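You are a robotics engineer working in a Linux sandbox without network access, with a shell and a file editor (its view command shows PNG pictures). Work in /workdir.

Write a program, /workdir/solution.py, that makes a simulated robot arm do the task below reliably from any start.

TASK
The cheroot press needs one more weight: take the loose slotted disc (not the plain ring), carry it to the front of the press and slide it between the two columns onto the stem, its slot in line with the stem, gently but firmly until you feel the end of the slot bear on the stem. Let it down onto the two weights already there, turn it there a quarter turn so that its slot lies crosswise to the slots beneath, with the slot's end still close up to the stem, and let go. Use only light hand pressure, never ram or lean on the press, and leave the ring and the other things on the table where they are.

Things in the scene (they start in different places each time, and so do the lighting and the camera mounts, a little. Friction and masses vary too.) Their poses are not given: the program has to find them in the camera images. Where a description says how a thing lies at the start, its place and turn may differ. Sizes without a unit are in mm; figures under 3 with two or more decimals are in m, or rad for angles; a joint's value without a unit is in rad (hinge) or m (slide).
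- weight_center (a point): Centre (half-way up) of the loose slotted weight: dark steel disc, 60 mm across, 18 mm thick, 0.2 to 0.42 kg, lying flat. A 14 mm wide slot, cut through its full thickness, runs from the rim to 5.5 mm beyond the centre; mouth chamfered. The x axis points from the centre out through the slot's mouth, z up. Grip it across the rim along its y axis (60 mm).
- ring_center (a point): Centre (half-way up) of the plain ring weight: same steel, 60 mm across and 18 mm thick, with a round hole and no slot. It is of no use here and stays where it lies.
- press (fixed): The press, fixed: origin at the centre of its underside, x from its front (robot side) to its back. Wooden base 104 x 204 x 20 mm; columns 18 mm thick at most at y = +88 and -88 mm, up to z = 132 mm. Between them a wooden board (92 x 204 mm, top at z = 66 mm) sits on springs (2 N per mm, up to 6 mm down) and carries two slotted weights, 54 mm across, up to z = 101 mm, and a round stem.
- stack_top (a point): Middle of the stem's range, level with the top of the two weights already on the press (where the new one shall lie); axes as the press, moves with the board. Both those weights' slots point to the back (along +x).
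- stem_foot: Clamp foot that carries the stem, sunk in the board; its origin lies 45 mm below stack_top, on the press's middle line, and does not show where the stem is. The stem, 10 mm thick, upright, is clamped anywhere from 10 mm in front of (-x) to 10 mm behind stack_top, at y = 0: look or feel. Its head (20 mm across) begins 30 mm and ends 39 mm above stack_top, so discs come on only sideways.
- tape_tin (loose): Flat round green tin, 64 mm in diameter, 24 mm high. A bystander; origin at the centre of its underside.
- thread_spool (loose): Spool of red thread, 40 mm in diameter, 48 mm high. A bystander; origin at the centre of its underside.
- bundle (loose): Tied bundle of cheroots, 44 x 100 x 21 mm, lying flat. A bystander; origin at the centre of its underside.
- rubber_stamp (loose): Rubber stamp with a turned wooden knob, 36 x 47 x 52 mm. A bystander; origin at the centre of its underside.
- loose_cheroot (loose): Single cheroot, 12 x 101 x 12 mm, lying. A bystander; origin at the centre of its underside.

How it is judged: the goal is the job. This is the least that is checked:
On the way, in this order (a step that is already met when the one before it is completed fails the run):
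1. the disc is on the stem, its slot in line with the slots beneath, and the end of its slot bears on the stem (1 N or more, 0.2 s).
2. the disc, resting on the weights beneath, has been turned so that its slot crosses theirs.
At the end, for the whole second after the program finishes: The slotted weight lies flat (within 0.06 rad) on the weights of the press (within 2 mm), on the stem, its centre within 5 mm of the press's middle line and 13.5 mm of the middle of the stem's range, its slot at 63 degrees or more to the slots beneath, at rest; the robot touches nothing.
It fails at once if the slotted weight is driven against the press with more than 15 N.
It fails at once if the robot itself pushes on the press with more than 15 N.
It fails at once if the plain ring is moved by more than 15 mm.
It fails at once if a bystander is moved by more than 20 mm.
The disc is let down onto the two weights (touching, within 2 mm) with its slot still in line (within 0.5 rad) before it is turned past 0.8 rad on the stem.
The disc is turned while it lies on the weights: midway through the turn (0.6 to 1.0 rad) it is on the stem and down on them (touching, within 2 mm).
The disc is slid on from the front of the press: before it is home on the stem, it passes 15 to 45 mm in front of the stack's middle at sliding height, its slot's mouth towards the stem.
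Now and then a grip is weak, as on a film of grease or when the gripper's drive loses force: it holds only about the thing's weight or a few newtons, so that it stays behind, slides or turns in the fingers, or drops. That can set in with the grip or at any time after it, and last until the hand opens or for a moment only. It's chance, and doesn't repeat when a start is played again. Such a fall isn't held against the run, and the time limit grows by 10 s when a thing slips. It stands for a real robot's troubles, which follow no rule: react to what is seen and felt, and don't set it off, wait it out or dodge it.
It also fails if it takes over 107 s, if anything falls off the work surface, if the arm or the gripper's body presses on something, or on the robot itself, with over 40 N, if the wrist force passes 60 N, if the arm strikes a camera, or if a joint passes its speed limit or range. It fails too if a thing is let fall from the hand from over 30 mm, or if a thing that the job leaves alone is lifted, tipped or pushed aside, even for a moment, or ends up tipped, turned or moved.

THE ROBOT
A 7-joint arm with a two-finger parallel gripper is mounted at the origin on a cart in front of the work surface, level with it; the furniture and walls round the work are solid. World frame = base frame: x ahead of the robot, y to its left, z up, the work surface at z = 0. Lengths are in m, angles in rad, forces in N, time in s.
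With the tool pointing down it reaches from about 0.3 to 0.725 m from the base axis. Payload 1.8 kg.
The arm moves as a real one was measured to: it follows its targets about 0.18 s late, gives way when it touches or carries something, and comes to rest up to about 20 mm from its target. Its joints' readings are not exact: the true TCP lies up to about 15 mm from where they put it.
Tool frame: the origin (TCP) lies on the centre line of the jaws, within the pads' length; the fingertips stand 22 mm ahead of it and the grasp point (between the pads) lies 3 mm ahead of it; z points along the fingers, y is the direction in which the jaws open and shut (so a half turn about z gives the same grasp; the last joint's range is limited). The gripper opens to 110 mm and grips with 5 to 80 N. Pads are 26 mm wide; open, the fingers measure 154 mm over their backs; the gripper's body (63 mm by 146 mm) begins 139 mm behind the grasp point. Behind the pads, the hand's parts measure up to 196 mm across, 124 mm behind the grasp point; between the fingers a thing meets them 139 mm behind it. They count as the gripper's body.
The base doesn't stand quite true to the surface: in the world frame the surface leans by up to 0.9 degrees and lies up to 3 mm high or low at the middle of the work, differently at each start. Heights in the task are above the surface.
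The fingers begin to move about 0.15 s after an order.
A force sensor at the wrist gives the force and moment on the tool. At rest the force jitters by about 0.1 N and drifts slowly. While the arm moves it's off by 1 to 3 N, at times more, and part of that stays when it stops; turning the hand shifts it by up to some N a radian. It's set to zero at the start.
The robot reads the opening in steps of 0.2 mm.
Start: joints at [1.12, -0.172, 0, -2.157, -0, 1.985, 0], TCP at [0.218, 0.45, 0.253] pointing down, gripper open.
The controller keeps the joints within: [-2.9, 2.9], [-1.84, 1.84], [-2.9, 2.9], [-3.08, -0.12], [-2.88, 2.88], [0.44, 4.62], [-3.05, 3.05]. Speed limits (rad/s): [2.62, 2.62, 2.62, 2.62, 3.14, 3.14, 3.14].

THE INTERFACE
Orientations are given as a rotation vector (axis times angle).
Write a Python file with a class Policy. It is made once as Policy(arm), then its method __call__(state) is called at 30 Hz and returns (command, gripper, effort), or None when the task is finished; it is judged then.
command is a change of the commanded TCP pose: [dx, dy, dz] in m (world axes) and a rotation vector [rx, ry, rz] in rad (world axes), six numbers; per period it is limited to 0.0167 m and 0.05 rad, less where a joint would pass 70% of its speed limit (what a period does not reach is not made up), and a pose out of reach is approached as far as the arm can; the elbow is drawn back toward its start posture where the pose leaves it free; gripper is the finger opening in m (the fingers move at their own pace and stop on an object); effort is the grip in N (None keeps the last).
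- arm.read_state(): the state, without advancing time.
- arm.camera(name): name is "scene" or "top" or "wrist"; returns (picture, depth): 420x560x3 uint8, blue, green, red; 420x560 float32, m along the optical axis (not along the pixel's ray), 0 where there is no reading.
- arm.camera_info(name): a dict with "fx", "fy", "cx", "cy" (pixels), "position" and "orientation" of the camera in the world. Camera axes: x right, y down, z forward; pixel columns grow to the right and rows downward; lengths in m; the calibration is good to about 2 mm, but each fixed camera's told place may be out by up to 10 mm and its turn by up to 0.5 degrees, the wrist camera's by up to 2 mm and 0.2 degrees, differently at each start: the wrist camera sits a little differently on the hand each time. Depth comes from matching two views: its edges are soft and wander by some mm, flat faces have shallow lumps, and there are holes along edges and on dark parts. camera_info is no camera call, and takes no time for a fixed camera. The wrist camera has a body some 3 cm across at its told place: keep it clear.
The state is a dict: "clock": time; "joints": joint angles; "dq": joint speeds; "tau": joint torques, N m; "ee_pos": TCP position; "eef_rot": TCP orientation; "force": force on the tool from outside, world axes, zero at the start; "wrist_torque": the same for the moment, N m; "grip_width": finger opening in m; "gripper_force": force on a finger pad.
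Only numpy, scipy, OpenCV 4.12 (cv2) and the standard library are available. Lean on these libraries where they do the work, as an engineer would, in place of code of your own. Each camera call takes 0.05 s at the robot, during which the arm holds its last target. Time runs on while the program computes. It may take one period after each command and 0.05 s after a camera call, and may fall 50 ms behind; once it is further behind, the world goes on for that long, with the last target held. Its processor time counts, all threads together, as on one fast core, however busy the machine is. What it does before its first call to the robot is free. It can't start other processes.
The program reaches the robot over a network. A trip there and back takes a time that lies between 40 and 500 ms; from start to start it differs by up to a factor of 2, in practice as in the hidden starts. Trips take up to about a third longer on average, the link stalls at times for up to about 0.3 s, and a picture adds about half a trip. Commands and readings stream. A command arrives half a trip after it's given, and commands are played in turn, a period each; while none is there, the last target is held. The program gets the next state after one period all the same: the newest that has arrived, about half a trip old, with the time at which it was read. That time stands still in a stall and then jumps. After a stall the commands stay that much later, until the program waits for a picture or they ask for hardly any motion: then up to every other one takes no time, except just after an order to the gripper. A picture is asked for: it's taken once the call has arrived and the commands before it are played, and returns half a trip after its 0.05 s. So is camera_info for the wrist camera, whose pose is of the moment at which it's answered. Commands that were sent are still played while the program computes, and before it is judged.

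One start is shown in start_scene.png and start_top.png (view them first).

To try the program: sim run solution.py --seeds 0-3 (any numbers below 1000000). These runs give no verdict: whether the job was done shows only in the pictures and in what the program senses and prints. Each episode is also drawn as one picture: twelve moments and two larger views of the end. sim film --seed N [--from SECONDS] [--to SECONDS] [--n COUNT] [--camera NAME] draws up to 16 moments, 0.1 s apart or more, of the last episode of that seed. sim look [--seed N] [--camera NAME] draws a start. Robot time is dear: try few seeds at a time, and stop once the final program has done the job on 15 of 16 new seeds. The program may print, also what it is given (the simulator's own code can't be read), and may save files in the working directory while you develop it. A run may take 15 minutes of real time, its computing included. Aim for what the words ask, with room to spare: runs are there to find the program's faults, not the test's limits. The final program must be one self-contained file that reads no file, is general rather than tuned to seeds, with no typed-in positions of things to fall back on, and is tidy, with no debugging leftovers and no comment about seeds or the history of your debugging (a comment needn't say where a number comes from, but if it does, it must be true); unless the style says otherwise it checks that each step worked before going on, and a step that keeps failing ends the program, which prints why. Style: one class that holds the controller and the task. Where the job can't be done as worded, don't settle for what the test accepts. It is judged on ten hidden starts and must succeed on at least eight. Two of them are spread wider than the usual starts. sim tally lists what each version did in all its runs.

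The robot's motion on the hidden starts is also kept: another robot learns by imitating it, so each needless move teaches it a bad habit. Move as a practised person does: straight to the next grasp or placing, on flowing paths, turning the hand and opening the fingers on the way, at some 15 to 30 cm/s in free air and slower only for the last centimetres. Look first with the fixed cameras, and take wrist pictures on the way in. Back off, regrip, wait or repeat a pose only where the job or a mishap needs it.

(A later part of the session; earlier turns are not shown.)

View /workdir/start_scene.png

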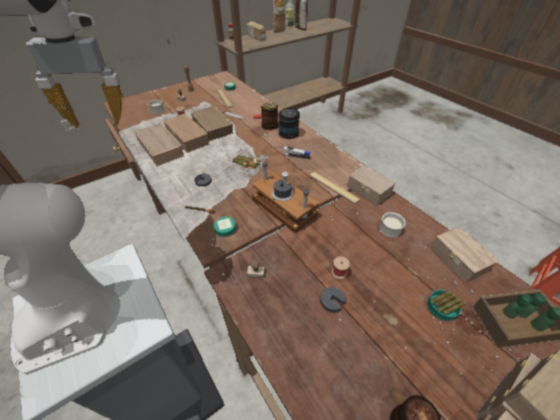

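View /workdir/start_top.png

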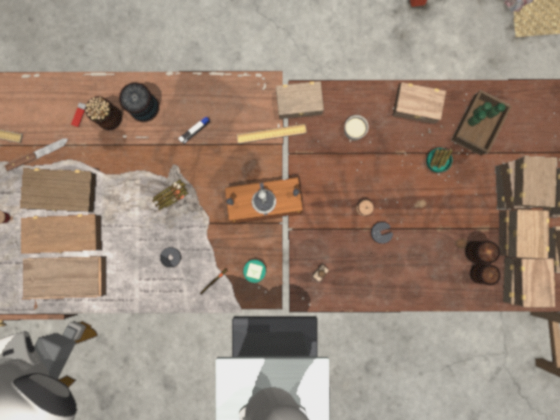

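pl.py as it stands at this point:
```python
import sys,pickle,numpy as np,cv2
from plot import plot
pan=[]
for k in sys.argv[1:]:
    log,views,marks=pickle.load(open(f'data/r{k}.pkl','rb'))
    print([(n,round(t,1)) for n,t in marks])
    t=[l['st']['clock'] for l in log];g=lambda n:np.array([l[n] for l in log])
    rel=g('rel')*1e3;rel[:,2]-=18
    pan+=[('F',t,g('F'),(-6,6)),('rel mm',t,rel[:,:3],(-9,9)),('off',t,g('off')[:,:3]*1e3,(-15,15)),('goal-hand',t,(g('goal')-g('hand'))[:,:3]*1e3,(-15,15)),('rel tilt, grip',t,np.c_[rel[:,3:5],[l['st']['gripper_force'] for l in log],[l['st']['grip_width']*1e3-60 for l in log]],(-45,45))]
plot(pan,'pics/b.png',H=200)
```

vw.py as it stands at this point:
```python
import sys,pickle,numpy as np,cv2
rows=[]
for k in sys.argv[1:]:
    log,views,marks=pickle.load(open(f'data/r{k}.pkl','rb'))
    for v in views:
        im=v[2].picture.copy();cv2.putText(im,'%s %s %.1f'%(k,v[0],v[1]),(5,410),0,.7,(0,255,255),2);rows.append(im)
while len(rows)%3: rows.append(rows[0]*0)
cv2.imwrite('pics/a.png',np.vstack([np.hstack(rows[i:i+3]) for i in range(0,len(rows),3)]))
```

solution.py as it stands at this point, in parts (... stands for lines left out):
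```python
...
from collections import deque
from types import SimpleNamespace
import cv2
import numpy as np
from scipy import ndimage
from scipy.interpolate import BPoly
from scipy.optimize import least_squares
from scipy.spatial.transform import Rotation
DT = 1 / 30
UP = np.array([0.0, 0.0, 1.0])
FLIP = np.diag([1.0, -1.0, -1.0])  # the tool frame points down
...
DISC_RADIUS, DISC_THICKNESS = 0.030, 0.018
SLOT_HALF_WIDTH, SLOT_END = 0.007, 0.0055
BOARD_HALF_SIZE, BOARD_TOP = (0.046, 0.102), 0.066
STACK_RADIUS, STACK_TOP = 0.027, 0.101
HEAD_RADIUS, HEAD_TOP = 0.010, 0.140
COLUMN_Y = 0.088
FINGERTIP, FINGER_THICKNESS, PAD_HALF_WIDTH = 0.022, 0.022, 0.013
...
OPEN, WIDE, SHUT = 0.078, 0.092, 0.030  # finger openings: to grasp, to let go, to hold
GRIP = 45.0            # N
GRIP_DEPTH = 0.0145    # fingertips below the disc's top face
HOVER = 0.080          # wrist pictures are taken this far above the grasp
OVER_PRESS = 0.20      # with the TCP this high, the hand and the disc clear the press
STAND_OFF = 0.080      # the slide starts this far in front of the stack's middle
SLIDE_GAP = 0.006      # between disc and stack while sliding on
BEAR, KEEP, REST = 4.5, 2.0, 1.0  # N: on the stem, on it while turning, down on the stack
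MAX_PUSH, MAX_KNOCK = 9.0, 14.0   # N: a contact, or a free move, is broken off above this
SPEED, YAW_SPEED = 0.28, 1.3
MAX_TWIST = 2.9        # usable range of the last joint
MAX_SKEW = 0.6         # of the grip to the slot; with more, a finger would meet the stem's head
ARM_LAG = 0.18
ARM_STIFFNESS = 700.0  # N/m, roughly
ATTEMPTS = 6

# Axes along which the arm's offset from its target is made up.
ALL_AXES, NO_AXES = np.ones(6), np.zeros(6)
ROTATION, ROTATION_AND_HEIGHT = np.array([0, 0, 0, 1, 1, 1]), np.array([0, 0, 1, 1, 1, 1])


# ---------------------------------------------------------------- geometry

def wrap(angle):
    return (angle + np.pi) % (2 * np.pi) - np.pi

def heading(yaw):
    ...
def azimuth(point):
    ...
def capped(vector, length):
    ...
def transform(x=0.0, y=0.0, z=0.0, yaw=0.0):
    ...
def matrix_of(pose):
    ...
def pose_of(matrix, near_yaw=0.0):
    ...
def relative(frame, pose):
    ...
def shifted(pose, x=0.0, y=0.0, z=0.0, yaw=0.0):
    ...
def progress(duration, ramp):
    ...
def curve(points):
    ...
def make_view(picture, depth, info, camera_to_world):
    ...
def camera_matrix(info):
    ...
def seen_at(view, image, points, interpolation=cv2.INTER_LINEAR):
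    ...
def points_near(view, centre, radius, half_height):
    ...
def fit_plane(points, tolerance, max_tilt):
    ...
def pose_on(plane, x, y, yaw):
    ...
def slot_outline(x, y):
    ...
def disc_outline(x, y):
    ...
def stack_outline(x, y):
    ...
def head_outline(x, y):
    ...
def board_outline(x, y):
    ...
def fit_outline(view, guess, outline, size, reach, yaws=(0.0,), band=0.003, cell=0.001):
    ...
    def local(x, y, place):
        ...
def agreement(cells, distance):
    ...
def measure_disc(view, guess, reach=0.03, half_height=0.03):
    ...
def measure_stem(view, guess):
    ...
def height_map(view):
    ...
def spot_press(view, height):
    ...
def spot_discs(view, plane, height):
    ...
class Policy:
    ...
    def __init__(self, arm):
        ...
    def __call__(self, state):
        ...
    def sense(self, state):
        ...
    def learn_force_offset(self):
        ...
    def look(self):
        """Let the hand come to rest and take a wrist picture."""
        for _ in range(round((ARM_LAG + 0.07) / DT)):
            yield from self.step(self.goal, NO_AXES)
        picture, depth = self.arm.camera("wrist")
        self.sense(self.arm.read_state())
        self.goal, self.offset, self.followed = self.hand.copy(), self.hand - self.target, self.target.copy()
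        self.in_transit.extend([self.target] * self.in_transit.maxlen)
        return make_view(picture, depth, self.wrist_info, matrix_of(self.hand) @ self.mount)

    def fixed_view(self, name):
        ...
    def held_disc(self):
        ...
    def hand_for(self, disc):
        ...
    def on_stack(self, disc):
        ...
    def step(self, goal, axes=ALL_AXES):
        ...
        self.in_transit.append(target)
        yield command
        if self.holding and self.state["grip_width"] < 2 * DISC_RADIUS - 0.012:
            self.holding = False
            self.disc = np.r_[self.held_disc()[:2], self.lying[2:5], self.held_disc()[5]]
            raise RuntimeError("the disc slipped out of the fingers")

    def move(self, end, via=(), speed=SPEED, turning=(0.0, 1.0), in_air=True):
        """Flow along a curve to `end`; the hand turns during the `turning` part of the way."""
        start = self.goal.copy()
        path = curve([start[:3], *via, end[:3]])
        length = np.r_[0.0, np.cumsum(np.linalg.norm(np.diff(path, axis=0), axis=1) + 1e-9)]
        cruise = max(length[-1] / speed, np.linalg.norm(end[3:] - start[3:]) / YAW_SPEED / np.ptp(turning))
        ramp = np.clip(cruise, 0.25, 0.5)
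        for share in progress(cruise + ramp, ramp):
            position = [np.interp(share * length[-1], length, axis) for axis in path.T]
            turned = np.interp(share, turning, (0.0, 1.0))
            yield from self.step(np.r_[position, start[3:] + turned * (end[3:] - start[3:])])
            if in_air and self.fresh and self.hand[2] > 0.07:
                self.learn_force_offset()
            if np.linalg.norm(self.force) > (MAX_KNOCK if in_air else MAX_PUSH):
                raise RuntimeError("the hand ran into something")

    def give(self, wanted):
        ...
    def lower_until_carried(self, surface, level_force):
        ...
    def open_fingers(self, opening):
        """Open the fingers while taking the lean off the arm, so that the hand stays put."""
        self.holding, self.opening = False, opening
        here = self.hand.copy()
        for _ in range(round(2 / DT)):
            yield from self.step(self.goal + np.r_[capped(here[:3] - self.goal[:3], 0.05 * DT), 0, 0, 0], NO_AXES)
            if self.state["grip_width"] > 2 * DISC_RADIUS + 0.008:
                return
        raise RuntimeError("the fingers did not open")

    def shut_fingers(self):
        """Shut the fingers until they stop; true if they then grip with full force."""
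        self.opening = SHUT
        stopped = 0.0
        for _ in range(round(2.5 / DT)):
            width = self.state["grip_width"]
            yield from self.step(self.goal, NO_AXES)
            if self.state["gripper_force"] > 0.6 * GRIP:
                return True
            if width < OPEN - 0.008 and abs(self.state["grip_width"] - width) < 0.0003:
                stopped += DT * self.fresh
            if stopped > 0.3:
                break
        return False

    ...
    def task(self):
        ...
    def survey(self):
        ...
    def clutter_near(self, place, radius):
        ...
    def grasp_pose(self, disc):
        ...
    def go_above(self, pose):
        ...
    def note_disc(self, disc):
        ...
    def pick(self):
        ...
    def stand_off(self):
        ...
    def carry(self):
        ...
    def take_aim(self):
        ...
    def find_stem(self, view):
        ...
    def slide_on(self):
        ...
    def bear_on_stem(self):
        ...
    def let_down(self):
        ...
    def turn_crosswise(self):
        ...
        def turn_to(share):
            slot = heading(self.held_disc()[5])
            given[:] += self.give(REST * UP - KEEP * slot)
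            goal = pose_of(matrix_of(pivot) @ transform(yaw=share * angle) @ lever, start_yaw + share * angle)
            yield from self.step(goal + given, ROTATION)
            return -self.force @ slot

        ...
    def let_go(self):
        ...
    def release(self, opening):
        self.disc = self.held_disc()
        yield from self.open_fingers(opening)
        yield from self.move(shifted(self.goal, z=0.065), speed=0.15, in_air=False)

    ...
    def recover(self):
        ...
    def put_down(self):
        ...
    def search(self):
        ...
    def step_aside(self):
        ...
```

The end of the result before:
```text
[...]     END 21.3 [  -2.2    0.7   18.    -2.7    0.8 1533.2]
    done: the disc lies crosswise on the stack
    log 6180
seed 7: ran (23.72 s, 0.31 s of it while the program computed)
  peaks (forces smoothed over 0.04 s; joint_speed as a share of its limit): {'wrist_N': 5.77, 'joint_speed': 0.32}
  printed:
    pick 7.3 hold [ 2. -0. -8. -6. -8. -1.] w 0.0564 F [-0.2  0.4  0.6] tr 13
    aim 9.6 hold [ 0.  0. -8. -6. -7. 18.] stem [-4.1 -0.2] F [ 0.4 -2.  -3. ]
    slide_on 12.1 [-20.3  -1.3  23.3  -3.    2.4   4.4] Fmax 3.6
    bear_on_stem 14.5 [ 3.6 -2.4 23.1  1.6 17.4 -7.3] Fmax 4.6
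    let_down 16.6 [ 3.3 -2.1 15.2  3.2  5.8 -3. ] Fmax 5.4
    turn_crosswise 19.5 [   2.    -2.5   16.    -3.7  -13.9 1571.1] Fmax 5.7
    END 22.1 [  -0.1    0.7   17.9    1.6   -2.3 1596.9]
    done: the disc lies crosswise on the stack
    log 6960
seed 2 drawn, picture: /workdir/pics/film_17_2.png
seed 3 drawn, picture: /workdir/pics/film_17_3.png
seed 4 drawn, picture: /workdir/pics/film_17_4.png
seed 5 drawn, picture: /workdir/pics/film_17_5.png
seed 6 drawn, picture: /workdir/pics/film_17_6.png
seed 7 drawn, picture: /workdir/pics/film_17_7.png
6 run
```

```bash
cd /workdir; python3 pl.py 8860 8880; python3 vw.py 8860 8880 6180
```

View /workdir/pics/b.png

View /workdir/pics/a.png

```text
[('pick', 0.0), ('carry', 6.2), ('take_aim', 8.4), ('slide_on', 9.1), ('bear_on_stem', 12.0), ('let_down', 13.6), ('turn_crosswise', 15.3), ('let_go', 18.0)]
[('pick', 0.0), ('carry', 8.8), ('take_aim', 11.1), ('slide_on', 12.0), ('bear_on_stem', 14.8), ('let_down', 16.8), ('turn_crosswise', 18.7), ('let_go', 21.8)]
```

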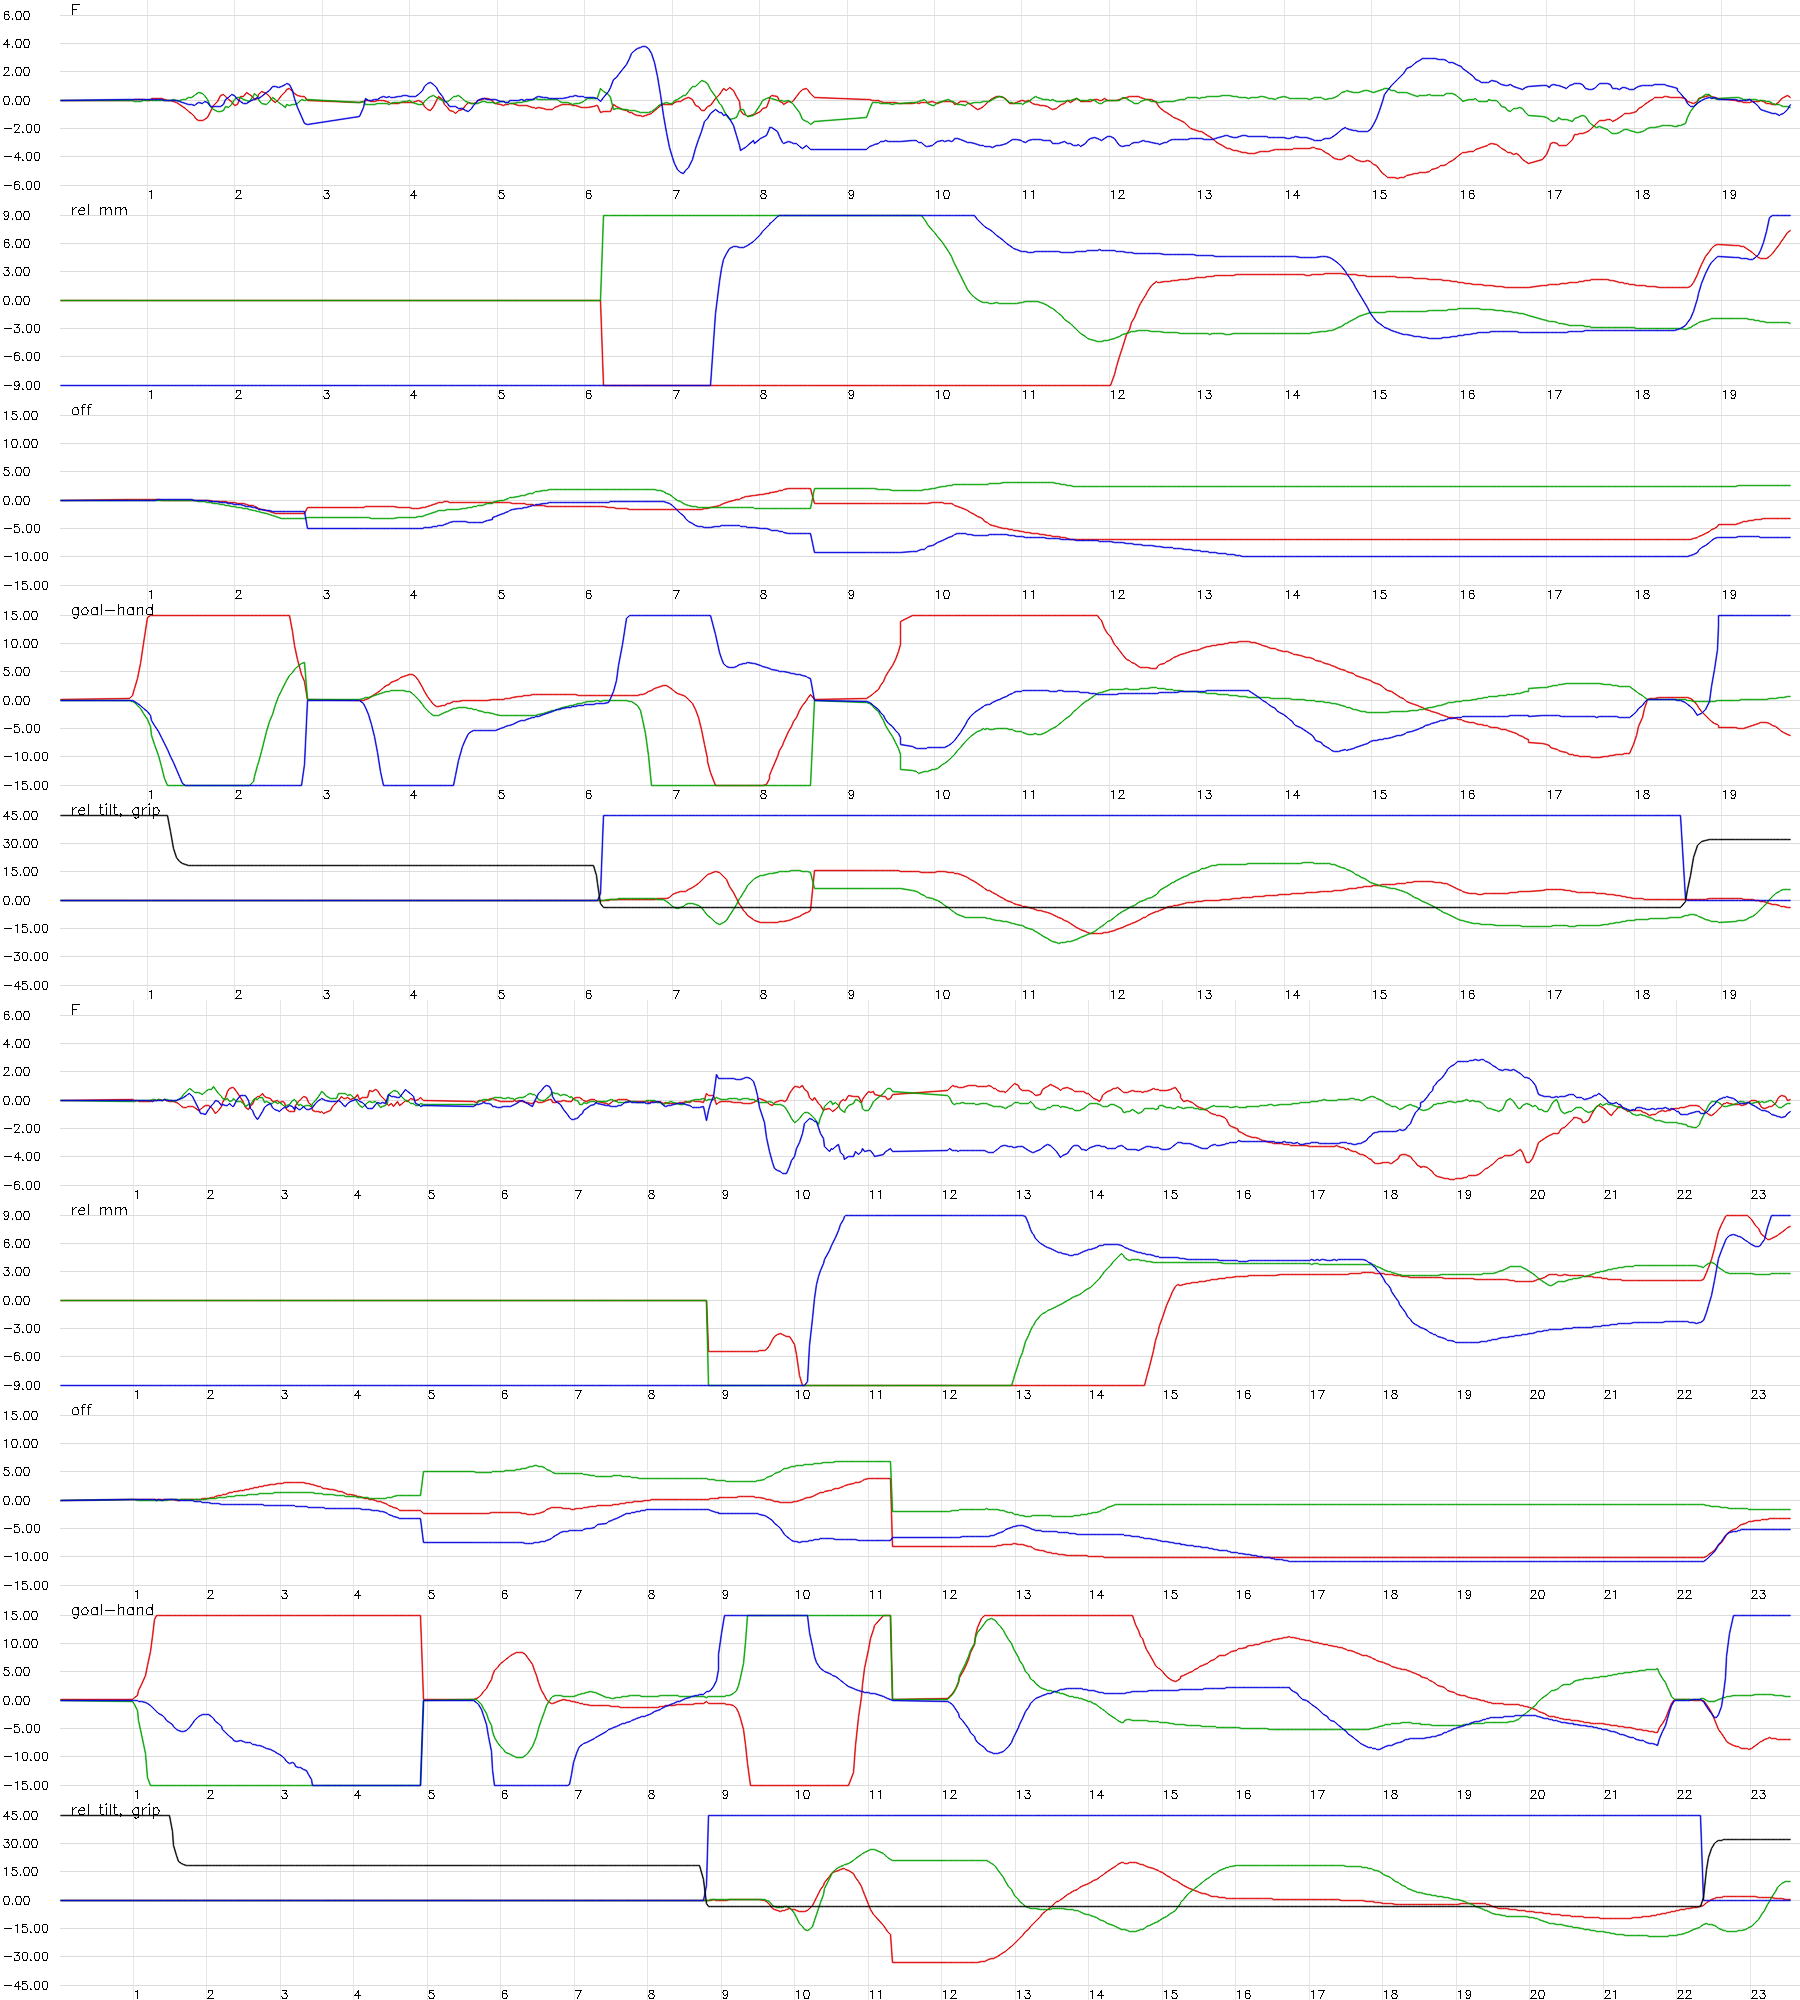

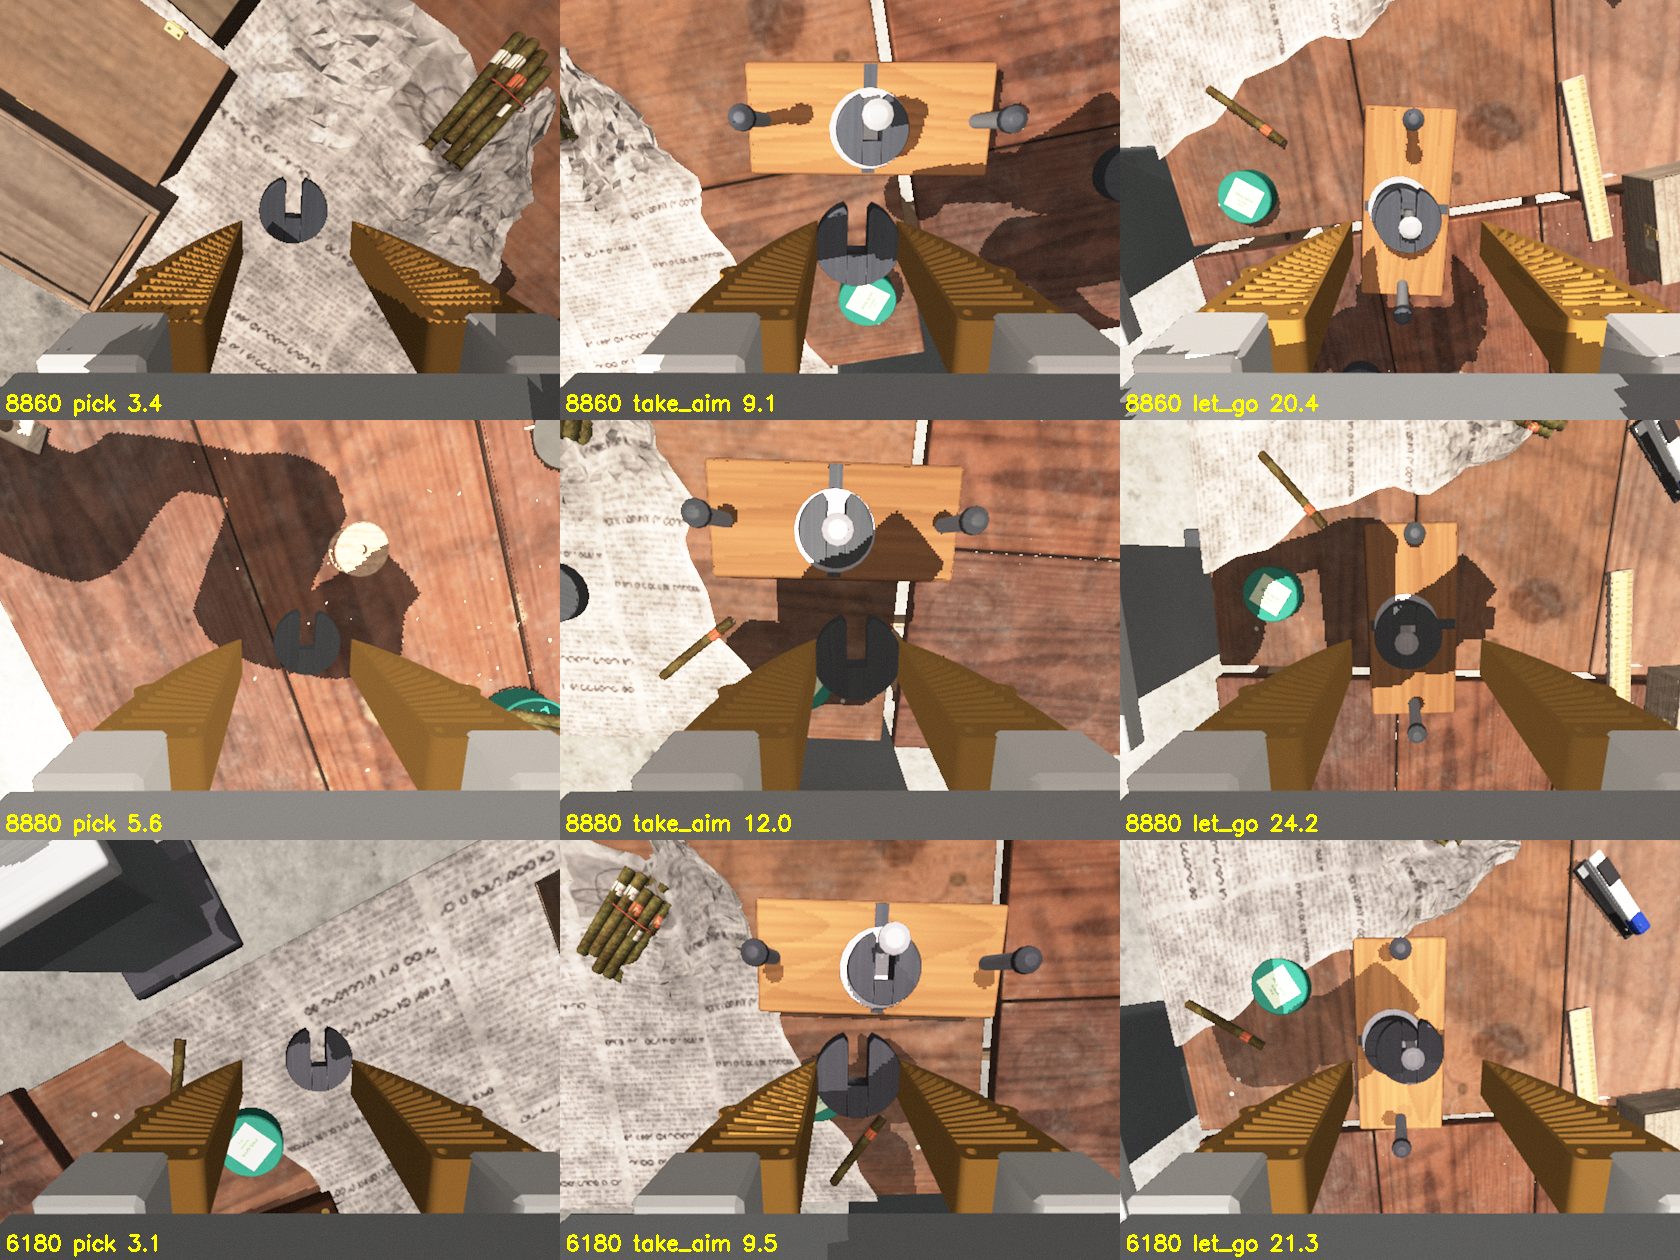

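```bash
cd /workdir; python3 - <<'E'
s=open('solution.py').read()
def rep(a,b):
    global s
    assert s.count(a)==1,a
    s=s.replace(a,b)
rep('''# Axes along which the arm's offset from its target is made up.
ALL_AXES, NO_AXES = np.ones(6), np.zeros(6)
ROTATION, ROTATION_AND_HEIGHT = np.array([0, 0, 0, 1, 1, 1]), np.array([0, 0, 1, 1, 1, 1])
''','''# How fast the arm's offset from its target is made up, per axis. Tilt is put right
# slowly, since the soft wrist turns that into a sideways push.
ALL_AXES = np.array([1, 1, 1, 0.2, 0.2, 1])
ROTATION_AND_HEIGHT = ALL_AXES * [0, 0, 1, 1, 1, 1]
ROTATION = ALL_AXES * [0, 0, 0, 1, 1, 1]
NO_AXES = np.zeros(6)
''')
rep('''        self.goal, self.offset, self.followed = self.hand.copy(), self.hand - self.target, self.target.copy()
        self.in_transit.extend''','''        self.accept_position()
        self.followed = self.target.copy()
        self.in_transit.extend''')
rep('''    def move(self, end''','''    def accept_position(self):
        """Plan on from where the hand has come to rest, leaving the arm's target as it is."""
        self.goal, self.offset = self.hand.copy(), self.hand - self.target

    def move(self, end''')
rep('''        """Open the fingers while taking the lean off the arm, so that the hand stays put."""
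        self.holding, self.opening = False, opening
        here = self.hand.copy()
''','''        self.holding, self.opening = False, opening
''')
rep('''self.step(self.goal + np.r_[capped(here[:3] - self.goal[:3], 0.05 * DT), 0, 0, 0], NO_AXES)''','self.step(self.goal, NO_AXES)')
rep('''        self.disc = self.held_disc()
        yield from self.open''','''        self.disc = self.held_disc()
        self.accept_position()
        yield from self.open''')
rep("self.give(REST * UP - KEEP * slot)","self.give(np.clip(self.force[2], REST, 2.5 * REST) * UP - KEEP * slot)")
open('solution.py','w').write(s)
E
cat > inj_t.py <<'E'
_P=Policy
class Policy(_P):
    t_in=None;over=False
    def inject(s,r):
        phase,cond,width,dur=MODE
        t=s.state['clock']
        if s.t_in is None and s.phase==phase and cond(s,t-s.t0,s.log[-1]['rel']): s.t_in=len(s.log); print('INJECT %.1f'%t)
        if s.t_in is not None and not s.over:
            if (len(s.log)-s.t_in)/30>dur or r[1]>.06: s.over=True
            else: return r[0],width,r[2]
        return r
E
cat > inj.sh <<'E'
# name seed mode
(echo "MODE=$3"; cat inj_t.py) > inj_cur.py; python3 dev.py inj_cur.py; cp dev_run.py inj_$1.py; echo "== $1"; sim run inj_$1.py --seeds $2
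E
bash inj.sh stay 8 "('carry',lambda s,t,r:True,.062,.7)"
bash inj.sh drop 9 "('carry',lambda s,t,r:t>.9,.064,.3)"
bash inj.sh turn 10 "('turn_crosswise',lambda s,t,r:t>.7,.0615,9)"
bash inj.sh bear 11 "('slide_on',lambda s,t,r:r[0]>-.025,.0599,9)"
```

```text
== stay
seed 8: ran (33.58 s, 0.43 s of it while the program computed)
  peaks (forces smoothed over 0.04 s; joint_speed as a share of its limit): {'wrist_N': 5.83, 'joint_speed': 0.34}
  printed:
    pick 8.1 hold [  1.  -0.  -8.  -7. -13.   1.] w 0.0559 F [-0.1 -0.7  0.8] tr 8
    INJECT 8.1
    mishap at 9.3 s: the disc slipped out of the fingers
    found 12.2 [ 0.4083 -0.3776  0.0292 -0.0277 -0.0031  4.6336] True
    pick 16.7 hold [-2. -0. -9.  4.  1.  5.] w 0.0533 F [-0.9  0.   0.9] tr 8
    aim 19.8 hold [-4.  0. -9.  8. -8. 25.] stem [7.2 0. ] F [-0.   1.6 -3.1]
    slide_on 22.7 [-9.7  1.3 23.3  4.7 -0.6  2.5] Fmax 3.5
    bear_on_stem 24.7 [ 4.3  1.  23.5 -7.7 19.5  1.7] Fmax 4.2
    let_down 26.7 [  4.    1.4  15.  -12.2  20.5   0.2] Fmax 4.5
    turn_crosswise 29.7 [  -0.7    4.7   14.6    5.7  -12.5 1562.7] Fmax 5.9
    END 32.1 [  -1.9    0.6   17.7   -2.2    0.6 1558.3]
    done: the disc lies crosswise on the stack
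    log 7660
seed 8 drawn, picture: /workdir/pics/film_18_8.png
1 run
== drop
seed 9: ran (35.58 s, 0.4 s of it while the program computed)
  peaks (forces smoothed over 0.04 s; joint_speed as a share of its limit): {'wrist_N': 5.32, 'joint_speed': 0.62}
  printed:
    pick 7.3 hold [  -2.    0.   -8.    4.   -1. -242.] w 0.0564 F [-0.4 -0.4 -0.2] tr 11
    INJECT 8.3
    mishap at 9.2 s: the disc slipped out of the fingers
    found 12.1 [ 0.4054  0.3708  0.0223 -0.0058 -0.0205  3.4109] True
    pick 15.5 hold [  0.  -0.  -8. -17. -12.  -7.] w 0.0566 F [ 0.5 -1.8  1.3] tr 11
    aim 19.6 hold [  3.  -1.  -7. -25. -15. -17.] stem [ 4.3 -0.1] F [-0.2 -1.3 -3.6]
    slide_on 22.8 [-13.8  -2.2  24.1   2.1   1.1   0.2] Fmax 4.3
    bear_on_stem 24.3 [ 1.1 -2.6 22.9  3.7 21.1  0.4] Fmax 5.3
    let_down 26.4 [ 1.  -4.2 14.8  4.  19.  -0.5] Fmax 5.6
    turn_crosswise 31.6 [  -1.5   -1.6   13.8  -14.7   -3.  1570. ] Fmax 5.5
    END 34.0 [  -2.     0.8   18.2   -0.6    2.3 1574.7]
    done: the disc lies crosswise on the stack
    log 7720
seed 9 drawn, picture: /workdir/pics/film_19_9.png
1 run
== turn
seed 10: ran (33.33 s, 0.36 s of it while the program computed)
  peaks (forces smoothed over 0.04 s; joint_speed as a share of its limit): {'wrist_N': 5.32, 'joint_speed': 0.34}
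  printed:
    pick 7.6 hold [ 1.  0. -7.  2. -4.  1.] w 0.0562 F [ 0.2 -0.5 -0.1] tr 7
    aim 10.9 hold [  0.   1. -11.  -3. -92.  26.] stem [-0.  0.] F [ 0.7  0.5 -3. ]
    slide_on 13.6 [-8.9  1.2 23.6  8.2  3.  -2.3] Fmax 3.1
    bear_on_stem 15.2 [ 4.   1.4 23.3  0.7 22.5 -1.4] Fmax 4.5
    let_down 17.0 [ 3.5  1.4 14.3 -4.1 19.6  0.3] Fmax 5.1
    INJECT 17.7
    turn_crosswise 20.6 [   4.1   11.9    7.8   -6.6   -3.1 1589.3] Fmax 5.7
    mishap at 22.8 s: the slot does not lie crosswise
    pick 27.7 hold [-1. -0. -7. -8. -4. -3.] w 0.0543 F [-1.1  0.6  0.7] tr 7
    turn_crosswise 29.5 [   0.5    0.1   16.6   12.    -0.5 1529.4] Fmax 3.3
    END 31.8 [   0.8    1.    17.8   -0.2    0.7 1582. ]
    done: the disc lies crosswise on the stack
    log 7000
seed 10 drawn, picture: /workdir/pics/film_20_10.png
1 run
== bear
seed 11: ran (36.38 s, 0.38 s of it while the program computed)
  peaks (forces smoothed over 0.04 s; joint_speed as a share of its limit): {'wrist_N': 5.78, 'joint_speed': 0.33}
  printed:
    pick 7.2 hold [ 0. -0. -8.  2. -1. 11.] w 0.0562 F [-0.2  1.  -0.1] tr 7
    mishap at 8.0 s: the disc slipped out of the fingers
    found 9.7 [ 0.3916 -0.2654  0.0228 -0.0318 -0.0182  5.133 ] True
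    pick 12.6 hold [ 0. -0. -8.  0. -2. -4.] w 0.0538 F [0.6 0.7 0.5] tr 7
    aim 15.0 hold [  -4.   -1.  -11.    0. -101.  -20.] stem [-7.  -0.1] F [-0.   1.1 -2.3]
    INJECT 17.1
    slide_on 17.6 [-5.6  1.9 23.3 12.   3.8 -4.5] Fmax 2.7
    mishap at 18.4 s: the slot's end was not felt to bear on the stem
    found 21.2 [ 0.5051 -0.0321  0.1208 -0.0288 -0.0273  6.0449] True
    pick 24.3 hold [ 0. -0. -8. -1. -5. -6.] w 0.0547 F [-0.1  1.5  0.1] tr 7
    aim 25.9 hold [-3. -1. -7.  4. -2. -4.] stem [-8.3  0.1] F [-0.9  0.7  0. ]
    slide_on 26.6 [-3.5 -2.  19.   0.6 -3.4 -2.4] Fmax 1.7
    bear_on_stem 28.4 [ 2.3 -1.  24.6 -1.8  7.4 -2.3] Fmax 4.1
    let_down 30.3 [ 1.9 -0.2 17.3 -2.6 14.5 -0.9] Fmax 4.7
    turn_crosswise 32.9 [   0.1    1.    17.2   -3.4   -8.8 1538. ] Fmax 6.3
    END 34.9 [  -2.1    0.9   17.9   -2.2    0.9 1561.5]
    done: the disc lies crosswise on the stack
    log 6220
seed 11 drawn, picture: /workdir/pics/film_21_11.png
1 run
```

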